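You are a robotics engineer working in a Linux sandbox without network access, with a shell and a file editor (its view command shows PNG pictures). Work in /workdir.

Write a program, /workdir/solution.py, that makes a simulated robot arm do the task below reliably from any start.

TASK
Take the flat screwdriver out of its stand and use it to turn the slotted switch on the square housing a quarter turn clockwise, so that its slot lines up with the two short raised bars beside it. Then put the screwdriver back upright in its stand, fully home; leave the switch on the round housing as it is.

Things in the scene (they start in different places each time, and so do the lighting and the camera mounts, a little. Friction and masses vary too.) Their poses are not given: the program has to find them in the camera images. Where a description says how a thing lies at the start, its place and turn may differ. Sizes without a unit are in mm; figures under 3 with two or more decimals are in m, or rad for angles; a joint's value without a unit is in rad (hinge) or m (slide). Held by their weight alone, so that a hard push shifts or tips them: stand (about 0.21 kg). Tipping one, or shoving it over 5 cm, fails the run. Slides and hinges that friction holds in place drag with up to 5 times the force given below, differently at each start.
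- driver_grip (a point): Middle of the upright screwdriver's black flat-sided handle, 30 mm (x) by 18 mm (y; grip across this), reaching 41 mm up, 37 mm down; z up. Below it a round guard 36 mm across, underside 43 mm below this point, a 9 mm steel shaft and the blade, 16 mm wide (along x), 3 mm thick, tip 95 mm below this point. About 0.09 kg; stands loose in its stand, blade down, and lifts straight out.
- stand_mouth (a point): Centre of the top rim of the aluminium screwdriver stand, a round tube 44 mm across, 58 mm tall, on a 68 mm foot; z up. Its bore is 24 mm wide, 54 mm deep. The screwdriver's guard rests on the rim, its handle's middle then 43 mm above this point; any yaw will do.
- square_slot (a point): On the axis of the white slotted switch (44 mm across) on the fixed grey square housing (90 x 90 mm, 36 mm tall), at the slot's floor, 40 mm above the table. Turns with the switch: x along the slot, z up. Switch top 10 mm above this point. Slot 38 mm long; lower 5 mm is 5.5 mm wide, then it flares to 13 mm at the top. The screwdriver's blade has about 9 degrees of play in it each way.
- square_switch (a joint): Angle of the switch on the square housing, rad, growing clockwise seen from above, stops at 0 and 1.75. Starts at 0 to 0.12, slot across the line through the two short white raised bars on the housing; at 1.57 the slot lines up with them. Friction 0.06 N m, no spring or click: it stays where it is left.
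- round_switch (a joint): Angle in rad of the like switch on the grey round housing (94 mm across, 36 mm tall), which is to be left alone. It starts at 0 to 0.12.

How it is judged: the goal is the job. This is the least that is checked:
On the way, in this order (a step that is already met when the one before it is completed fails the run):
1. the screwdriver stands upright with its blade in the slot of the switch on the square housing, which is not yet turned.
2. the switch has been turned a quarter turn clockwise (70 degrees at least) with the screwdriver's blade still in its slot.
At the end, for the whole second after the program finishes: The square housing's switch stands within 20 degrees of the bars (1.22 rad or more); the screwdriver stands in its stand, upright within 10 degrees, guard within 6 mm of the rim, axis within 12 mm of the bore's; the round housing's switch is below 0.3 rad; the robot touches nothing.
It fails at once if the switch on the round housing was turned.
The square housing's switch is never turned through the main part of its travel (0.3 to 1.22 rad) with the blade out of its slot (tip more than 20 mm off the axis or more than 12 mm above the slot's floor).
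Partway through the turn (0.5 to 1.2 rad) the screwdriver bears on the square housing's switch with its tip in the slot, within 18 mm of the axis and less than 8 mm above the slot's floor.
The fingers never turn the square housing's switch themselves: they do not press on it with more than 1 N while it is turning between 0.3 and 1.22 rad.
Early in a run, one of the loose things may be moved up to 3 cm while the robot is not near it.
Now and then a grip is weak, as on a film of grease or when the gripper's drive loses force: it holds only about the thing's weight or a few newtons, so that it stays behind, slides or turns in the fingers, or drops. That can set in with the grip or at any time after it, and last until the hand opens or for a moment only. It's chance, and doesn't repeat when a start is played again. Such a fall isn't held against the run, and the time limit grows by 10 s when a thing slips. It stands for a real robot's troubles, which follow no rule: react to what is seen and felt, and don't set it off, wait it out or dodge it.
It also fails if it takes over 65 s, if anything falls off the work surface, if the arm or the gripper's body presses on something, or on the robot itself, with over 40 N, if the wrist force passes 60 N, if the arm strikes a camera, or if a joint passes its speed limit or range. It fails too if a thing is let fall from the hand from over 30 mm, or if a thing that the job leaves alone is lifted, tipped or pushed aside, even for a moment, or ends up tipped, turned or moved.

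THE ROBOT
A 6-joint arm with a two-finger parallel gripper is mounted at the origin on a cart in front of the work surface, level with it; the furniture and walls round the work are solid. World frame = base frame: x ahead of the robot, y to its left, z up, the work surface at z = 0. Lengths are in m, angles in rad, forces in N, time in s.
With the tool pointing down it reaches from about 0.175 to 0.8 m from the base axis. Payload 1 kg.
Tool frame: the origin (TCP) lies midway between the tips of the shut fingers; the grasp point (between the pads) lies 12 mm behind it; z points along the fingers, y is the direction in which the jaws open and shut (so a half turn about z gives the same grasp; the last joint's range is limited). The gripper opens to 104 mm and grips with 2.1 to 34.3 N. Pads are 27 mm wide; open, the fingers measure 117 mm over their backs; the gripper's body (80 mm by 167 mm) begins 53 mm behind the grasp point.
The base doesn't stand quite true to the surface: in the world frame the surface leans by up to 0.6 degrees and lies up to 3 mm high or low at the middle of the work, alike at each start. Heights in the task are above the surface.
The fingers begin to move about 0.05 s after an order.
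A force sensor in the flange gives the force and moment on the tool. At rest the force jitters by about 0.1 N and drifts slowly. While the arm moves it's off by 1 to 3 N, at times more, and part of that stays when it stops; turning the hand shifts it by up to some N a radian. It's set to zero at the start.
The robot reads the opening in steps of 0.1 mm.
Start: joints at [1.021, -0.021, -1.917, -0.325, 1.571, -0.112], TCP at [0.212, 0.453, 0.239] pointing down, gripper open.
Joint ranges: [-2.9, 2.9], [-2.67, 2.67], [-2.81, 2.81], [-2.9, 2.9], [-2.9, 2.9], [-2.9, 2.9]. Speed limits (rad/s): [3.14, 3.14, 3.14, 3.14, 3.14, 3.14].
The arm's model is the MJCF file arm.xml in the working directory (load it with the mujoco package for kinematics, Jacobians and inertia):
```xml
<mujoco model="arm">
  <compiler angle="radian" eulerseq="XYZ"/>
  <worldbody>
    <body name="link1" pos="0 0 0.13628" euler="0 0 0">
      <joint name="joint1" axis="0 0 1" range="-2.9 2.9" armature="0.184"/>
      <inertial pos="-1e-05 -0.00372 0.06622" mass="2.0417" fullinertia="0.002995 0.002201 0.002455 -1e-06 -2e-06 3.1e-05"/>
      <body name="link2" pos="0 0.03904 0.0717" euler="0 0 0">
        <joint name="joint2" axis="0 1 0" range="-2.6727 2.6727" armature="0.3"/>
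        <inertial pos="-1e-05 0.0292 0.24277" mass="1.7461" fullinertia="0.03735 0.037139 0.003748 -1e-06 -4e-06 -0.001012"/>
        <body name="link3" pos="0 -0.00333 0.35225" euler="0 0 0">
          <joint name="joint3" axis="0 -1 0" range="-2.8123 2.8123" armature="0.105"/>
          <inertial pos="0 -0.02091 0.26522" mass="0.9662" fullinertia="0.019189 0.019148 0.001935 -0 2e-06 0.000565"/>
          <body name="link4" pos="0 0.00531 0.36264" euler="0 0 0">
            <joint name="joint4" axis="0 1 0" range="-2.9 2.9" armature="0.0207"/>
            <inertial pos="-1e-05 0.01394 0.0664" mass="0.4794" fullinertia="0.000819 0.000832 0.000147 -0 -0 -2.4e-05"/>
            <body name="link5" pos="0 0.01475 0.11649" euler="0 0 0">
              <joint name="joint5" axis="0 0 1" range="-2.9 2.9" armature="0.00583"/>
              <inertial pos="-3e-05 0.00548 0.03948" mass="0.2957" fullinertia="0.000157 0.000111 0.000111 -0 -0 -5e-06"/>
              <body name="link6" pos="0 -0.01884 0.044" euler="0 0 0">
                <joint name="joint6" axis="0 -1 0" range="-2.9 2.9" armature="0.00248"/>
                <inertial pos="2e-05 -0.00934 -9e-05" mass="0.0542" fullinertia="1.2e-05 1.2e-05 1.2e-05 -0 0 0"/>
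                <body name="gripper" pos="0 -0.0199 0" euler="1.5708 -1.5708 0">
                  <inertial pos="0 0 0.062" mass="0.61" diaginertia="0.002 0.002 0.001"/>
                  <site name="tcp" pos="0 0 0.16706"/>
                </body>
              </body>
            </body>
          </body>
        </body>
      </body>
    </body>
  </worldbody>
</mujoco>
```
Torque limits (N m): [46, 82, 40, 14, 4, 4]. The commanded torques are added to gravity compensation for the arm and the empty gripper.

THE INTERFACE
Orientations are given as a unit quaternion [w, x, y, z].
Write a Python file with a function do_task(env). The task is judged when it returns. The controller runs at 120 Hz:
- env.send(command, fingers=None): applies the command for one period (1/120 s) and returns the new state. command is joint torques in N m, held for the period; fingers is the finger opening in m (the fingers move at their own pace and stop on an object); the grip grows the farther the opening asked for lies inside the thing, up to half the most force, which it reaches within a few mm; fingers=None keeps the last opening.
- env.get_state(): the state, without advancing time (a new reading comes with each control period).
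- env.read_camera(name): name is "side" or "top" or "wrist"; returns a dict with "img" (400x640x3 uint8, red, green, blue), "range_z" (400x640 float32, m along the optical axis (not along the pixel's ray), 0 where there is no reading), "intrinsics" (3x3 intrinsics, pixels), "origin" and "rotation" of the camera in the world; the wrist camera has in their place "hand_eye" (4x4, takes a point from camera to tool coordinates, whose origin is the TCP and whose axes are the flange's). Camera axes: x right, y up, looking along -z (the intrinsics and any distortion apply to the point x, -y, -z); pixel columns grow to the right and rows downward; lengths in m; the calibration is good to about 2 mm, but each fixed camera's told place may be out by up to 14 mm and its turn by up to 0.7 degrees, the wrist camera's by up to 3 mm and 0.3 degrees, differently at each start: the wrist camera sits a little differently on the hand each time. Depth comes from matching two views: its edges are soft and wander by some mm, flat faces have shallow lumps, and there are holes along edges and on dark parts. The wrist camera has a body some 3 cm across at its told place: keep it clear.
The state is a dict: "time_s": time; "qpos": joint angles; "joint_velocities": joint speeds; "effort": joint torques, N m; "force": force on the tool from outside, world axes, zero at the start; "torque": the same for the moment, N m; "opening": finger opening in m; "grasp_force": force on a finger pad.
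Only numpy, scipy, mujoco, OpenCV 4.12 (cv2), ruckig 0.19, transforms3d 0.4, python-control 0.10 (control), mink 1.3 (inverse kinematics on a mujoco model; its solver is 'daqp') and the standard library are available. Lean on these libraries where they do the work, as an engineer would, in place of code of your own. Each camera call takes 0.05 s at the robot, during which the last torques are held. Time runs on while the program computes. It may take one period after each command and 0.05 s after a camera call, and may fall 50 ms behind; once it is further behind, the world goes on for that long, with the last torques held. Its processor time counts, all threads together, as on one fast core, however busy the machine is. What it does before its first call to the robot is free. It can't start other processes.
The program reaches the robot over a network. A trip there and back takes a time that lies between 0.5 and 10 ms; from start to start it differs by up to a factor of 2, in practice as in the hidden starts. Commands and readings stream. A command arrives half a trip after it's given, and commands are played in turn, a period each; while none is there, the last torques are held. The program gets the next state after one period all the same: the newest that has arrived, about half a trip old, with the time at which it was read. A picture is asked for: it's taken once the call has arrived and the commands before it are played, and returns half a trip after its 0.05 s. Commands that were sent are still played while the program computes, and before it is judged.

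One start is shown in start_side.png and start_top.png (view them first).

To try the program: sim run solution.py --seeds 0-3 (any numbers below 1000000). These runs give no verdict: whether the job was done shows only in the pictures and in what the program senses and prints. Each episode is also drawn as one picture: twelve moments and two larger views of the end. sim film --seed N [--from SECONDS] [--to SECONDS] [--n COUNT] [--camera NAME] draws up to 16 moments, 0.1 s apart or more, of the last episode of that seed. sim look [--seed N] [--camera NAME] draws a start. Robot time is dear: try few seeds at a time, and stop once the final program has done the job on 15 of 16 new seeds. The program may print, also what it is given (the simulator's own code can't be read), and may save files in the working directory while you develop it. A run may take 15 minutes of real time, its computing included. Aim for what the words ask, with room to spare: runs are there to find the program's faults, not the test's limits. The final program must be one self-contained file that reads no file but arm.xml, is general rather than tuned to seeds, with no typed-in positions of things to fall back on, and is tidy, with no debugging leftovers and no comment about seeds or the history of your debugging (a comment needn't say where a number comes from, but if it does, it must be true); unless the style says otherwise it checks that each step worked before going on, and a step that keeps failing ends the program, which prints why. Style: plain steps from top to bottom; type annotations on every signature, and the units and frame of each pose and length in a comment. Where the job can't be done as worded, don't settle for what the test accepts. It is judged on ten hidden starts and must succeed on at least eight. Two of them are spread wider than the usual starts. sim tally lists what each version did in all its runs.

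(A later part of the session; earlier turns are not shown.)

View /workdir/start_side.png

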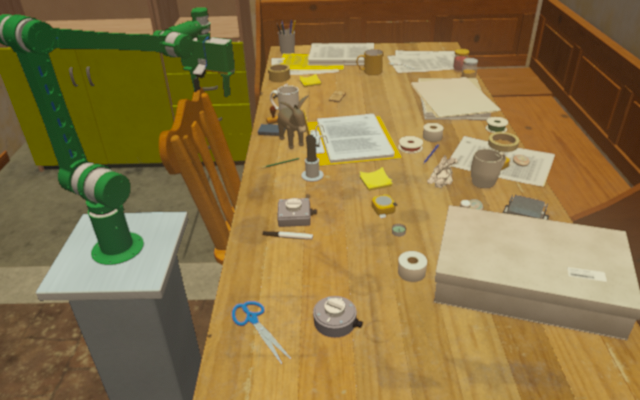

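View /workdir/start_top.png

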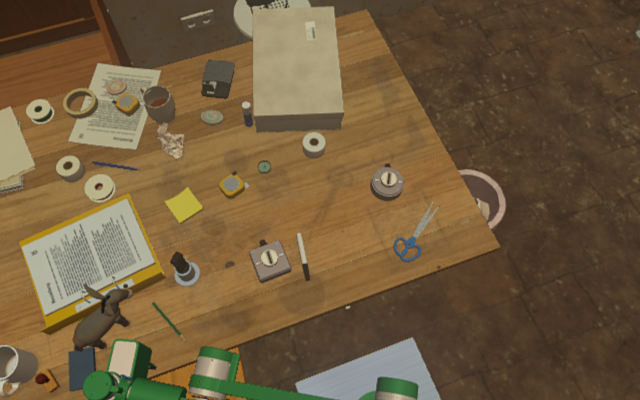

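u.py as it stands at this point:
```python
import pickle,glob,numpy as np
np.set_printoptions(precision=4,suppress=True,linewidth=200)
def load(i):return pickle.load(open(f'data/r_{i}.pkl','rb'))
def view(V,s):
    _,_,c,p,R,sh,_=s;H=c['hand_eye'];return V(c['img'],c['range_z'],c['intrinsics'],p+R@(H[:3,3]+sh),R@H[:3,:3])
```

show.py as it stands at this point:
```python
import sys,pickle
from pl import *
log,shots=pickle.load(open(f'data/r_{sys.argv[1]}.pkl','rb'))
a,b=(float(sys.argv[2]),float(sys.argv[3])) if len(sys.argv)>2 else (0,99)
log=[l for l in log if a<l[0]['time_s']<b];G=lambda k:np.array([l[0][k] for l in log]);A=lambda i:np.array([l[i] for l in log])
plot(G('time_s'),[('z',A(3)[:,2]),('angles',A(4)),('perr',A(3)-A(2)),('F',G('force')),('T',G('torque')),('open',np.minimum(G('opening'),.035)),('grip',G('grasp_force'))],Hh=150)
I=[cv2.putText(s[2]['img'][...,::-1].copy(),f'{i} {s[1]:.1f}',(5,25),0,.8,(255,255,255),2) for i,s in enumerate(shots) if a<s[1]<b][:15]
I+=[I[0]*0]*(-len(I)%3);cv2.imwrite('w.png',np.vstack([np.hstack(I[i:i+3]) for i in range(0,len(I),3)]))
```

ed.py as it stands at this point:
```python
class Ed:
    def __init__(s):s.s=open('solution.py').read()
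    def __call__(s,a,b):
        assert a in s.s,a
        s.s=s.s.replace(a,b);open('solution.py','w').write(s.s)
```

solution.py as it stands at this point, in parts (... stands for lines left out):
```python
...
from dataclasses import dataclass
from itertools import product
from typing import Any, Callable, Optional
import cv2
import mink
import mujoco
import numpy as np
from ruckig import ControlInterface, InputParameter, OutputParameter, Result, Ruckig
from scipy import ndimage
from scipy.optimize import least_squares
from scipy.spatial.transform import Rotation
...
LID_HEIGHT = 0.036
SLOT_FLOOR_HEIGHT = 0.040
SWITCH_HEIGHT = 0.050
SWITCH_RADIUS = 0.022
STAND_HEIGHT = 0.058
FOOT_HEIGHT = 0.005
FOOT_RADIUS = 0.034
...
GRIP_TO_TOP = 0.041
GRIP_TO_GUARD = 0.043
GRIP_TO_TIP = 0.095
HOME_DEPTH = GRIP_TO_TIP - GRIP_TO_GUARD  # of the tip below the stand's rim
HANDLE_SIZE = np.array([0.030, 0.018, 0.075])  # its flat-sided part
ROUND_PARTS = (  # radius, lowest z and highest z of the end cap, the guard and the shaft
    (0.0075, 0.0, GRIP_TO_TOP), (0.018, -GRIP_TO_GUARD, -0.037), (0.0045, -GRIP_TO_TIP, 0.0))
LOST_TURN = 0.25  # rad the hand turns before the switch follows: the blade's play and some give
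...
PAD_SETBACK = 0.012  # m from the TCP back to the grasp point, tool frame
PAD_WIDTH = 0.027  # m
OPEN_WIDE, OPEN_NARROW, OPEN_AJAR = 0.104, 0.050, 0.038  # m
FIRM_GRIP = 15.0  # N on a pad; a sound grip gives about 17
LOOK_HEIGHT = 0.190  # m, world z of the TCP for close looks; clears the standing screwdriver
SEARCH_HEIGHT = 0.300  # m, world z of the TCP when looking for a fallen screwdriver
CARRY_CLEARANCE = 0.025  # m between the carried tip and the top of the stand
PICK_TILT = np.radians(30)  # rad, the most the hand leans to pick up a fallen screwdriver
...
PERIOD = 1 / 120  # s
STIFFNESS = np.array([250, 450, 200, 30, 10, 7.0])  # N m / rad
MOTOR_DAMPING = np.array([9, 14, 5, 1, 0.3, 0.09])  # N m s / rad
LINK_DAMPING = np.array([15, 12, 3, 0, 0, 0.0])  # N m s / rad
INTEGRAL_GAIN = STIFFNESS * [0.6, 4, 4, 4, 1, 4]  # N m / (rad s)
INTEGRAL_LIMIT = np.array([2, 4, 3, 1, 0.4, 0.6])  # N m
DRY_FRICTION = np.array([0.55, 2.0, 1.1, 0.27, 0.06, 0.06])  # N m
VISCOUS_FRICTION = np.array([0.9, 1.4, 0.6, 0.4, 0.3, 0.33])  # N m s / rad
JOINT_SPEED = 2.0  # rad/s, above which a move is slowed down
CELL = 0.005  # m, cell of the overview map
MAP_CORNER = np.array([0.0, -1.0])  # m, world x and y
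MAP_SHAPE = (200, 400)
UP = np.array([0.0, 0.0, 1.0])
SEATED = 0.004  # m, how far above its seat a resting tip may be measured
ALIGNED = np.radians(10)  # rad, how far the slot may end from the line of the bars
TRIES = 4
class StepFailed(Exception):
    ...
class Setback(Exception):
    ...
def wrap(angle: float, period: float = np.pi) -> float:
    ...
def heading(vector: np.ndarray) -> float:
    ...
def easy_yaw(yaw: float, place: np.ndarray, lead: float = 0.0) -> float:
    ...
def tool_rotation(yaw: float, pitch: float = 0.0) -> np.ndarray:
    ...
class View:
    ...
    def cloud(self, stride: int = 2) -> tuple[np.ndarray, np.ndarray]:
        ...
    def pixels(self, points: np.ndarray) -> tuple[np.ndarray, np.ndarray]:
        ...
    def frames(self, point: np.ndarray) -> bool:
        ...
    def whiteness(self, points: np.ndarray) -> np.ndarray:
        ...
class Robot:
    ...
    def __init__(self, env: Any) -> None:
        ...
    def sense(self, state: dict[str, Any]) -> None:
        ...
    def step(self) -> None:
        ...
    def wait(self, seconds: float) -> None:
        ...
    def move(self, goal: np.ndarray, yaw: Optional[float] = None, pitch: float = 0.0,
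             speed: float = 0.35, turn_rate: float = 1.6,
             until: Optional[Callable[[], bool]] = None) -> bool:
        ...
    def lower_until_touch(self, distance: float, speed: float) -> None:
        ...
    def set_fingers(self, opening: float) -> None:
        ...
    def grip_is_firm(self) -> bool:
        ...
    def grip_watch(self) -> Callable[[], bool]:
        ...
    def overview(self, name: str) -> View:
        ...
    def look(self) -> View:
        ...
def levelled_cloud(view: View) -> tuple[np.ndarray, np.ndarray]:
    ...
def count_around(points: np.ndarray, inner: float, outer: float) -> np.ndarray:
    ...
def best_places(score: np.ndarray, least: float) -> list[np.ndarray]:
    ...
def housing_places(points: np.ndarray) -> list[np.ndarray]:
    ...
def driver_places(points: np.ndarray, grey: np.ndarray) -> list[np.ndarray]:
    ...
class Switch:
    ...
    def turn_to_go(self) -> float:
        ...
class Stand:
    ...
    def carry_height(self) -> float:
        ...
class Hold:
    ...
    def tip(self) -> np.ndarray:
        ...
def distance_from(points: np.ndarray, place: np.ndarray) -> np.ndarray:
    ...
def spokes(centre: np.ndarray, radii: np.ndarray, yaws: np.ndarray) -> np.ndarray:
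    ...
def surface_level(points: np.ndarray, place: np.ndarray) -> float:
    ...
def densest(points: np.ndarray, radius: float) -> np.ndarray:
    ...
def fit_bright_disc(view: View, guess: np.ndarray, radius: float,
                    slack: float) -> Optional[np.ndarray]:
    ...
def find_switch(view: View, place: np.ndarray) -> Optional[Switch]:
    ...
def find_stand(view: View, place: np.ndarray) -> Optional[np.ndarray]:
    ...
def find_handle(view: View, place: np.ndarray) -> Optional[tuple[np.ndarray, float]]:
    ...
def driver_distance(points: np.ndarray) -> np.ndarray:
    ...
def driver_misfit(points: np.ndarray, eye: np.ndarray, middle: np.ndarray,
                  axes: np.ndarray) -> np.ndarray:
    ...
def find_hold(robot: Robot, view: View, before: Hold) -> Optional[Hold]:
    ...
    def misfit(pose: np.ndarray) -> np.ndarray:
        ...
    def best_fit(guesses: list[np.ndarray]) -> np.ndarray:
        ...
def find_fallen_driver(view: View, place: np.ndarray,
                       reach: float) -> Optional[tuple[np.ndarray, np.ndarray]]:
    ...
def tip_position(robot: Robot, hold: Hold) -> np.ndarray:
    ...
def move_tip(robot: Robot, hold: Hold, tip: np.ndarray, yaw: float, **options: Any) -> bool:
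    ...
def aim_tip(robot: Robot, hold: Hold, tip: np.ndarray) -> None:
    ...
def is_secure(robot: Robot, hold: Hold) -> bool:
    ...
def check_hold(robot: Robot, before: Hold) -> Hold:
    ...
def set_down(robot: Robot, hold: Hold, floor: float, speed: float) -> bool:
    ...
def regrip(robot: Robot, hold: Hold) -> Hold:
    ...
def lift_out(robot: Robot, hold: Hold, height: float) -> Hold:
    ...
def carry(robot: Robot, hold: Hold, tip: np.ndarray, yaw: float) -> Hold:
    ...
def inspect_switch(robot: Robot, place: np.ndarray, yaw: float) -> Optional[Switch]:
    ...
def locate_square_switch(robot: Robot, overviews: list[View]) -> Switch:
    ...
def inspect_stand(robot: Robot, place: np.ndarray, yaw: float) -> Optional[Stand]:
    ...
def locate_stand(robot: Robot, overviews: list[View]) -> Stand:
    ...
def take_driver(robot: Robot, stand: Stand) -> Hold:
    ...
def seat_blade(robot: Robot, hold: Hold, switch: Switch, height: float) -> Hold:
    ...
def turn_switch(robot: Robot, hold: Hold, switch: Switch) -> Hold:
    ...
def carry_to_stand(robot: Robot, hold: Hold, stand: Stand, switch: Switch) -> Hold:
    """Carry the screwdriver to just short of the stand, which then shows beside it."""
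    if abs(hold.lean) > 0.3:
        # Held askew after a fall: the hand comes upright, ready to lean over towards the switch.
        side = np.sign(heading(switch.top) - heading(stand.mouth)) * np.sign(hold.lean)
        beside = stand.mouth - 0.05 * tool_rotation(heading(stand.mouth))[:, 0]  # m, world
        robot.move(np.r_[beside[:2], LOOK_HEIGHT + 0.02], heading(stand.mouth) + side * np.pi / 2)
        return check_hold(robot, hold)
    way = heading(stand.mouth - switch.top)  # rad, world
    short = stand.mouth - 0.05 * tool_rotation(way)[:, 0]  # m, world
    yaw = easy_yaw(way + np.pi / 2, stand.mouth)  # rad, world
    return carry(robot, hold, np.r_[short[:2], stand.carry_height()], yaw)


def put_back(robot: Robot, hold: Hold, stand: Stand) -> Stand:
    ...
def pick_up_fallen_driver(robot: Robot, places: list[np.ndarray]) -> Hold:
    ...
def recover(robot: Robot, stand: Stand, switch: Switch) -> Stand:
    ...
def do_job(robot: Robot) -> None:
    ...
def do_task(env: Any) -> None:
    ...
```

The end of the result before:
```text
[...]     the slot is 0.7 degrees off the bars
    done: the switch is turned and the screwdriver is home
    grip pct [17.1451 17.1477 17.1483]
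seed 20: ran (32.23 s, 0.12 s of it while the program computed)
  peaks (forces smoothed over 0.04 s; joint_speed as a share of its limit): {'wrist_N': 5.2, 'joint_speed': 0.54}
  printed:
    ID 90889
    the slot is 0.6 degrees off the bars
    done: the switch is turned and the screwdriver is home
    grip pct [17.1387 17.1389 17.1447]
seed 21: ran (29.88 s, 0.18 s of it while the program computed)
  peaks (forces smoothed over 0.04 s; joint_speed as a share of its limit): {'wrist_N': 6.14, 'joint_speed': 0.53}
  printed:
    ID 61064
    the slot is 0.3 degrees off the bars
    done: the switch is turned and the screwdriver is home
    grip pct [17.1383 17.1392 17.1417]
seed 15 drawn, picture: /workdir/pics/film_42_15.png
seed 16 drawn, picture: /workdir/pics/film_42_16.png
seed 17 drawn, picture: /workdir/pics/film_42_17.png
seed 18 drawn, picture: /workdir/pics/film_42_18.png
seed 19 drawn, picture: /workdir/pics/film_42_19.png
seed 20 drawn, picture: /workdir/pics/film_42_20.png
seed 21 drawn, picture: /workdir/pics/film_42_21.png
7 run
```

```bash
cd /workdir; sed -n 333p solution.py; python - <<'E'
from u import *
import solution as S,types
log,sh=load('30861');h=None
R=lambda s:types.SimpleNamespace(position=s[3],rotation=s[4],state=dict(opening=s[6]))
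for s in sh[2:]:
    if 24<s[1]<46 and s[6]<.035:
        v=view(S.View,s);h=S.find_hold(R(s),v,h) if h else (S.find_hold(R(s),v,S.Hold(0,0,1.15)) or S.find_hold(R(s),v,S.Hold(0,0,-1.15)));print(s[1],s[6],h and (np.array([h.x,h.z,h.lean]),S.tip_position(R(s),h)),S.find_stand(v,s[3]))
E
python show.py 90889 8 33; cp m.png m2.png; python show.py 30861 20 46
```

View /workdir/w.png

View /workdir/m2.png

```text
# ---------------------------------------------------------------- exact poses, from the wrist camera
26.45 0.028684 (array([-0.002 , -0.0181,  0.9633]), array([0.5161, 0.0761, 0.1943])) [0.4718 0.0163 0.059 ]
28.3083 0.028684 (array([-0.0023, -0.0184,  0.9603]), array([0.3981, 0.1111, 0.1737])) None
28.4083 0.028684 (array([ 0.0043, -0.0145,  1.0391]), array([0.4028, 0.1017, 0.176 ])) None
30.125 0.028684 (array([ 0.0042, -0.0145,  1.0527]), array([0.4081, 0.2002, 0.0837])) None
32.8 0.028684 (array([ 0.004 , -0.0148,  1.0525]), array([0.4087, 0.2048, 0.0586])) None
33.875 0.028684 (array([ 0.0043, -0.0146,  1.0421]), array([0.4093, 0.1977, 0.0823])) None
43.5917 0.017978 (array([ 0.0125, -0.0146,  0.5137]), array([0.4144, 0.2638, 0.0232])) [0.4126 0.2035 0.0596]
44.8167 0.017978 (array([-0.0009, -0.0118,  0.0022]), array([0.4119, 0.204 , 0.0844])) [0.4124 0.2034 0.0595]
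```

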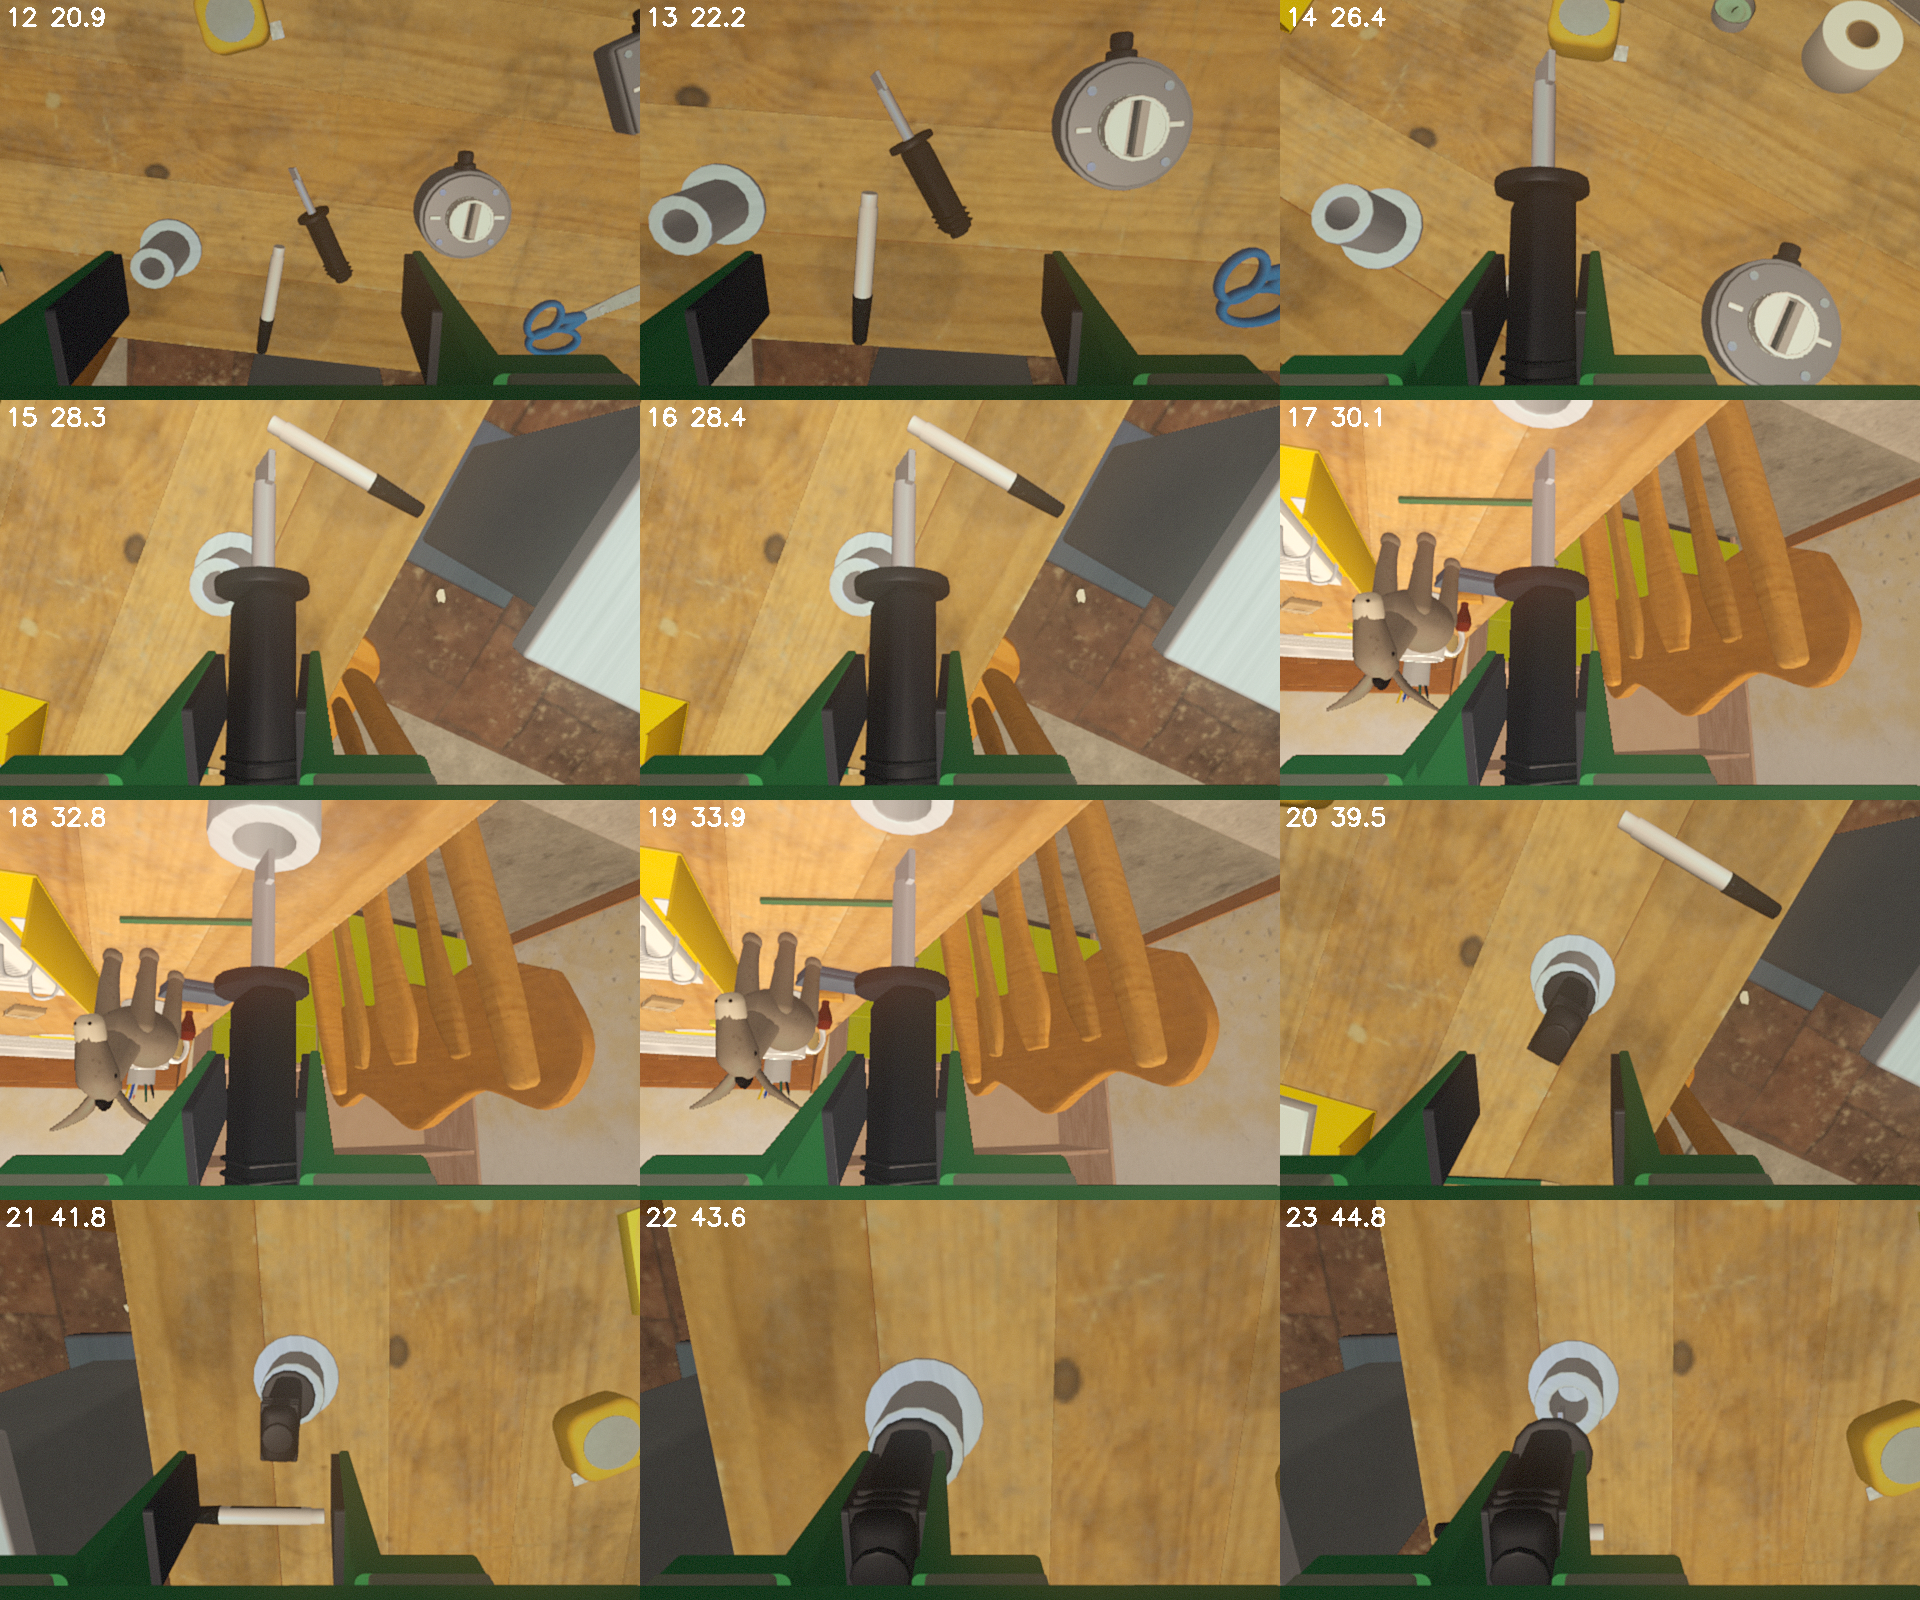

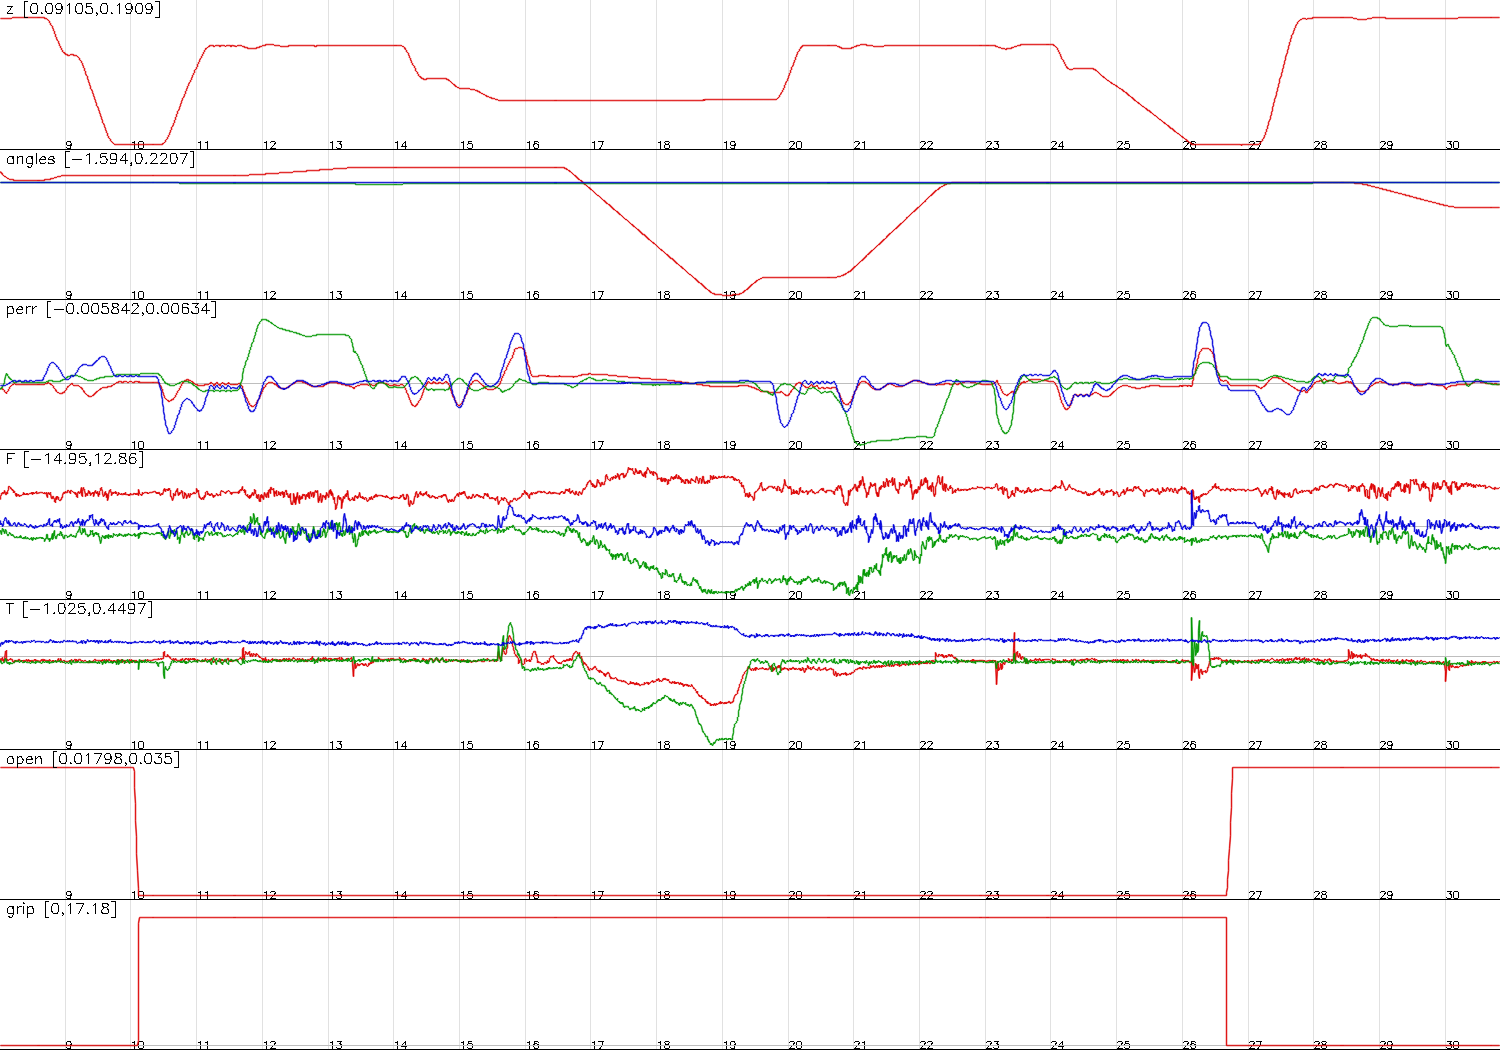

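```bash
cd /workdir; python - <<'E'
from ed import Ed;rep=Ed()
rep("beside = stand.mouth - 0.05","beside = stand.mouth - 0.07")
rep("# "+"-"*64,"# "+"-"*24)
E
python -m pyflakes solution.py 2>&1|head; sim run solution.py --seeds 100-107;  sim run solution.py --seeds 108-115
```

```text
seed 100: ran (32.82 s)
  peaks (forces smoothed over 0.04 s; joint_speed as a share of its limit): {'wrist_N': 5.47, 'joint_speed': 0.52}
  printed:
    the slot is 0.4 degrees off the bars
    done: the switch is turned and the screwdriver is home
seed 101: ran (30.82 s)
  peaks (forces smoothed over 0.04 s; joint_speed as a share of its limit): {'wrist_N': 5.51, 'joint_speed': 0.54}
  printed:
    the slot is 0.8 degrees off the bars
    done: the switch is turned and the screwdriver is home
seed 102: ran (31.58 s)
  peaks (forces smoothed over 0.04 s; joint_speed as a share of its limit): {'wrist_N': 4.94, 'joint_speed': 0.53}
  printed:
    the slot is 0.0 degrees off the bars
    done: the switch is turned and the screwdriver is home
seed 103: ran (34.04 s)
  peaks (forces smoothed over 0.04 s; joint_speed as a share of its limit): {'wrist_N': 6.33, 'joint_speed': 0.53}
  printed:
    the slot is 2.9 degrees off the bars
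    done: the switch is turned and the screwdriver is home
seed 104: ran (29.46 s)
  peaks (forces smoothed over 0.04 s; joint_speed as a share of its limit): {'wrist_N': 5.56, 'joint_speed': 0.53}
  printed:
    the slot is 1.6 degrees off the bars
    done: the switch is turned and the screwdriver is home
seed 105: ran (29.79 s)
  peaks (forces smoothed over 0.04 s; joint_speed as a share of its limit): {'wrist_N': 5.73, 'joint_speed': 0.53}
  printed:
    the slot is 0.3 degrees off the bars
    done: the switch is turned and the screwdriver is home
seed 106: ran (31.64 s)
  peaks (forces smoothed over 0.04 s; joint_speed as a share of its limit): {'wrist_N': 3.9, 'joint_speed': 0.51}
  printed:
    the slot is 1.4 degrees off the bars
    done: the switch is turned and the screwdriver is home
seed 107: ran (28.31 s)
  peaks (forces smoothed over 0.04 s; joint_speed as a share of its limit): {'wrist_N': 4.81, 'joint_speed': 0.65}
  printed:
    the slot is 0.8 degrees off the bars
    done: the switch is turned and the screwdriver is home
seed 100 drawn, picture: /workdir/pics/film_50_100.png
seed 101 drawn, picture: /workdir/pics/film_50_101.png
seed 102 drawn, picture: /workdir/pics/film_50_102.png
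seed 103 drawn, picture: /workdir/pics/film_50_103.png
seed 104 drawn, picture: /workdir/pics/film_50_104.png
seed 105 drawn, picture: /workdir/pics/film_50_105.png
seed 106 drawn, picture: /workdir/pics/film_50_106.png
seed 107 drawn, picture: /workdir/pics/film_50_107.png
8 run
seed 108: ran (31.2 s)
  peaks (forces smoothed over 0.04 s; joint_speed as a share of its limit): {'wrist_N': 4.29, 'joint_speed': 0.53}
  printed:
    the slot is 0.2 degrees off the bars
    done: the switch is turned and the screwdriver is home
seed 109: ran (32.64 s)
  peaks (forces smoothed over 0.04 s; joint_speed as a share of its limit): {'wrist_N': 5.26, 'joint_speed': 0.52}
  printed:
    the slot is 0.5 degrees off the bars
    done: the switch is turned and the screwdriver is home
seed 110: ran (31.69 s)
  peaks (forces smoothed over 0.04 s; joint_speed as a share of its limit): {'wrist_N': 5.97, 'joint_speed': 0.54}
  printed:
    the slot is 0.7 degrees off the bars
    done: the switch is turned and the screwdriver is home
seed 111: ran (28.81 s)
  peaks (forces smoothed over 0.04 s; joint_speed as a share of its limit): {'wrist_N': 4.89, 'joint_speed': 0.58}
  printed:
    the slot is 0.1 degrees off the bars
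    done: the switch is turned and the screwdriver is home
seed 112: ran (30.49 s)
  peaks (forces smoothed over 0.04 s; joint_speed as a share of its limit): {'wrist_N': 6.23, 'joint_speed': 0.53}
  printed:
    the slot is 1.0 degrees off the bars
    done: the switch is turned and the screwdriver is home
seed 113: ran (27.78 s)
  peaks (forces smoothed over 0.04 s; joint_speed as a share of its limit): {'wrist_N': 6.27, 'joint_speed': 0.53}
  printed:
    the slot is 0.8 degrees off the bars
    done: the switch is turned and the screwdriver is home
seed 114: ran (31.18 s)
  peaks (forces smoothed over 0.04 s; joint_speed as a share of its limit): {'wrist_N': 5.26, 'joint_speed': 0.54}
  printed:
    the slot is 0.7 degrees off the bars
    done: the switch is turned and the screwdriver is home
seed 115: ran (32.64 s)
  peaks (forces smoothed over 0.04 s; joint_speed as a share of its limit): {'wrist_N': 6.35, 'joint_speed': 0.53}
  printed:
    the slot is 0.4 degrees off the bars
    done: the switch is turned and the screwdriver is home
seed 108 drawn, picture: /workdir/pics/film_58_108.png
seed 109 drawn, picture: /workdir/pics/film_58_109.png
seed 110 drawn, picture: /workdir/pics/film_58_110.png
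seed 111 drawn, picture: /workdir/pics/film_58_111.png
seed 112 drawn, picture: /workdir/pics/film_58_112.png
seed 113 drawn, picture: /workdir/pics/film_58_113.png
seed 114 drawn, picture: /workdir/pics/film_58_114.png
seed 115 drawn, picture: /workdir/pics/film_58_115.png
8 run
```

```bash
cd /workdir; python -c "
import cv2,numpy as np,glob
I=[cv2.imread(glob.glob(f'pics/film_*_{s}.png')[0])[675:] for s in range(100,116)]
I=[cv2.putText(np.hstack([i[90:370,140:420],i[100:380,100:480]]),str(100+n),(4,22),0,.7,(255,255,255),2) for n,i in enumerate(I)];I+=[I[0]*0]*2
cv2.imwrite('m.png',np.vstack([np.hstack(I[i:i+3]) for i in range(0,18,3)]))"; sim tally; grep -nE "open\(|pickle|seed" solution.py
```

View /workdir/m.png

```text
versions 1-3: 9 runs
version 4, e1.py: 3 runs, on seeds 1-3; peak wrist force 6 N, highest fall 0 mm, largest shift of a thing to be left alone 0 mm
version 5, e1.py: 3 runs, on seeds 1-3; peak wrist force 1 N, highest fall 0 mm, largest shift of a thing to be left alone 0 mm
version 6, dev.py: 2 runs, on seeds 0-1; peak wrist force 4 N, highest fall 0 mm, largest shift of a thing to be left alone 0 mm
version 7, dev.py: 6 runs, on seeds 2-7; peak wrist force 6 N, highest fall 0 mm, largest shift of a thing to be left alone 0 mm
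version 8, dev.py: 4 runs, on seeds 8-11; peak wrist force 7 N, highest fall 0 mm, largest shift of a thing to be left alone 0 mm
version 9, dev.py: 2 runs, on seeds 9-10; peak wrist force 7 N, highest fall 10 mm, largest shift of a thing to be left alone 0 mm
version 10, dev.py: 1 runs, on seeds 0; peak wrist force 4 N, highest fall 1 mm, largest shift of a thing to be left alone 0 mm
version 11, dev.py: 1 runs, on seeds 12; peak wrist force 6 N, highest fall 10 mm, largest shift of a thing to be left alone 0 mm
version 12, dev.py: 2 runs, on seeds 13-14; peak wrist force 10 N, highest fall 14 mm, largest shift of a thing to be left alone 0 mm
version 13, dev.py: 1 runs, on seeds 14; peak wrist force 6 N, highest fall 4 mm, largest shift of a thing to be left alone 0 mm
version 14, dev.py: 8 runs, on seeds 10,15-21; peak wrist force 6 N, highest fall 0 mm, largest shift of a thing to be left alone 0 mm
version 15, solution.py as it stands: 16 runs, on seeds 100-115; peak wrist force 6 N, highest fall 0 mm, largest shift of a thing to be left alone 0 mm
```

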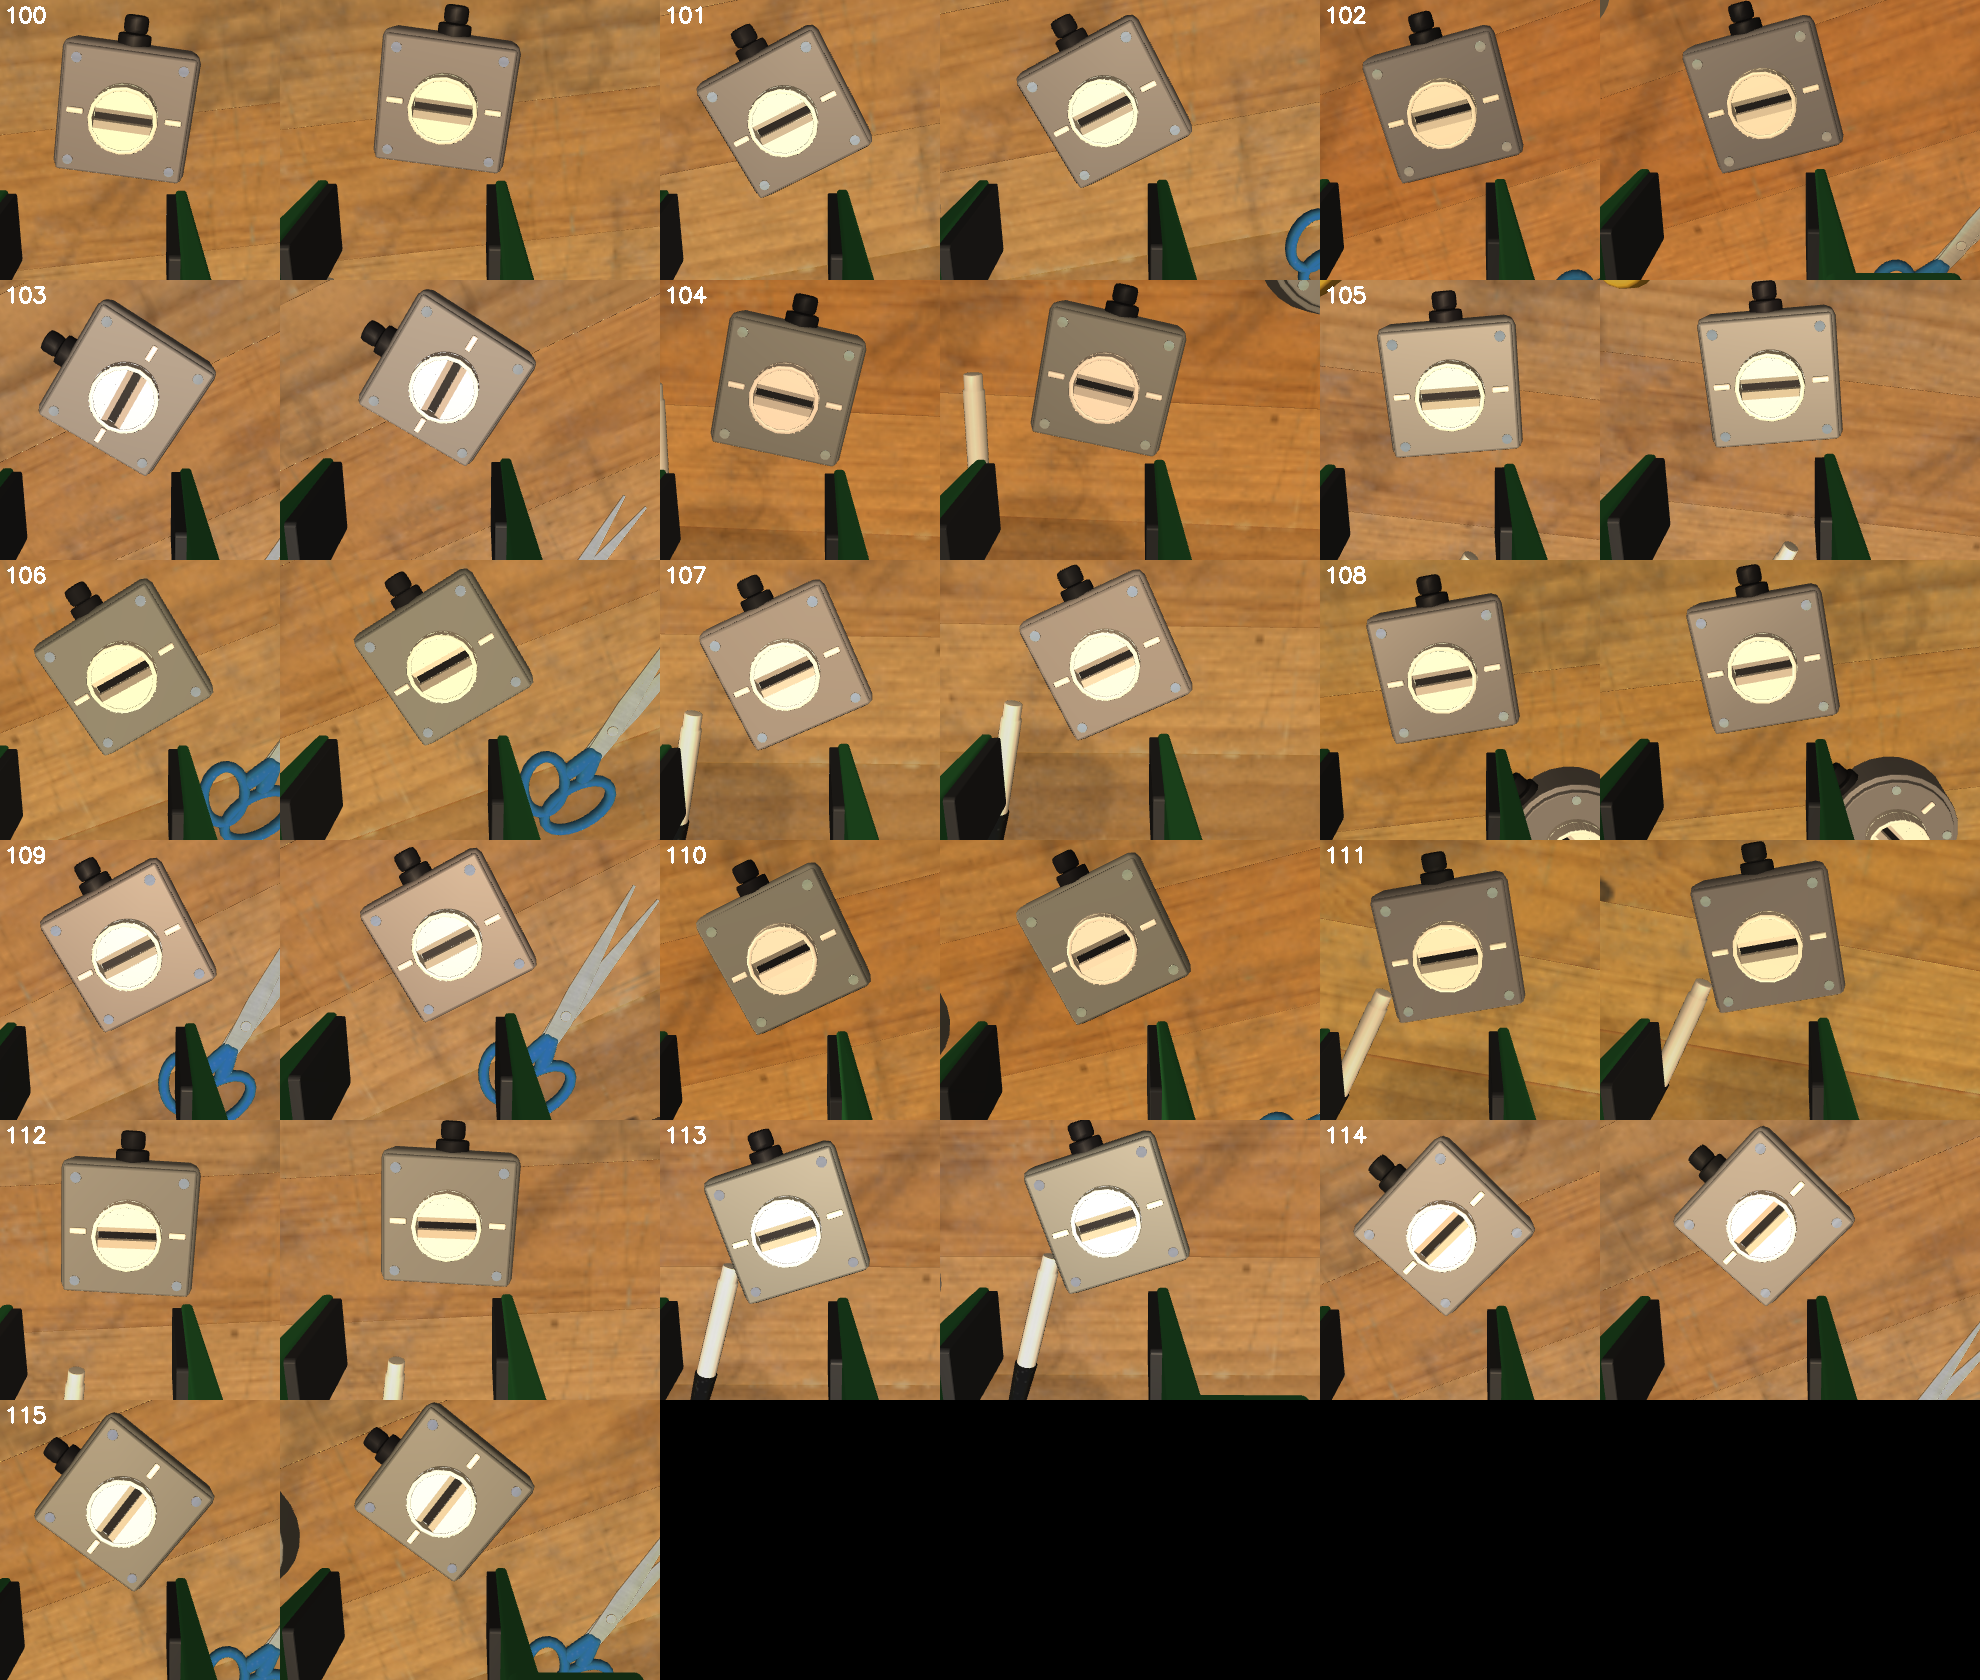

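```bash
cd /workdir; python -c "
import cv2,numpy as np,glob
I=[cv2.imread(glob.glob(f'pics/film_*_{s}.png')[0])[675:] for s in range(100,116)]
I=[cv2.putText(cv2.resize(i[120:370,700:1060],None,fx=1.35,fy=1.35),str(100+n),(4,22),0,.7,(255,255,255),2) for n,i in enumerate(I)]
cv2.imwrite('m.png',np.vstack([np.hstack(I[i:i+4]) for i in range(0,16,4)]))"
```

View /workdir/m.png

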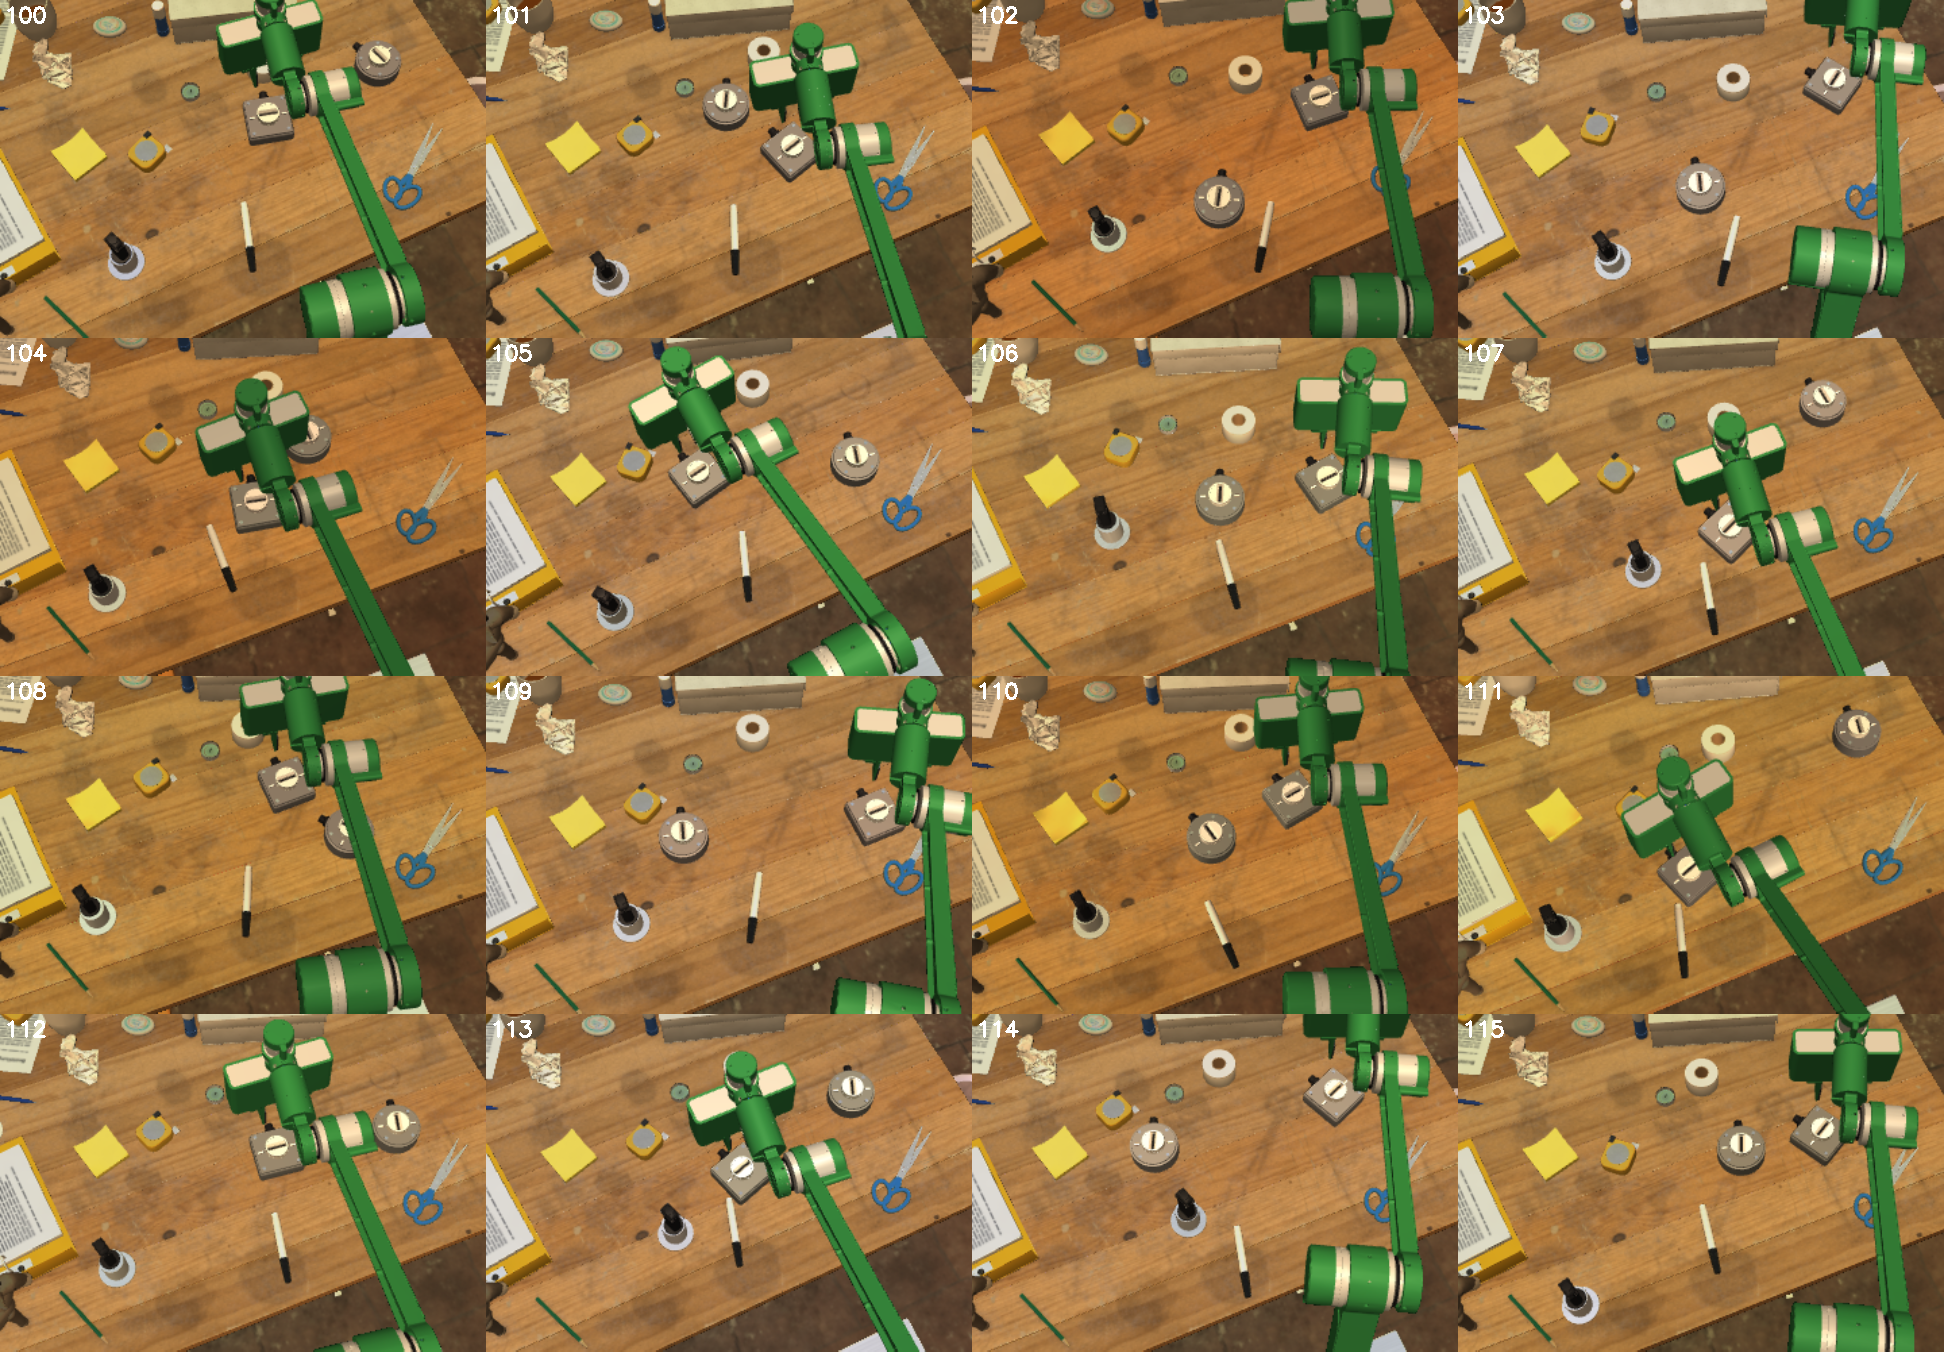

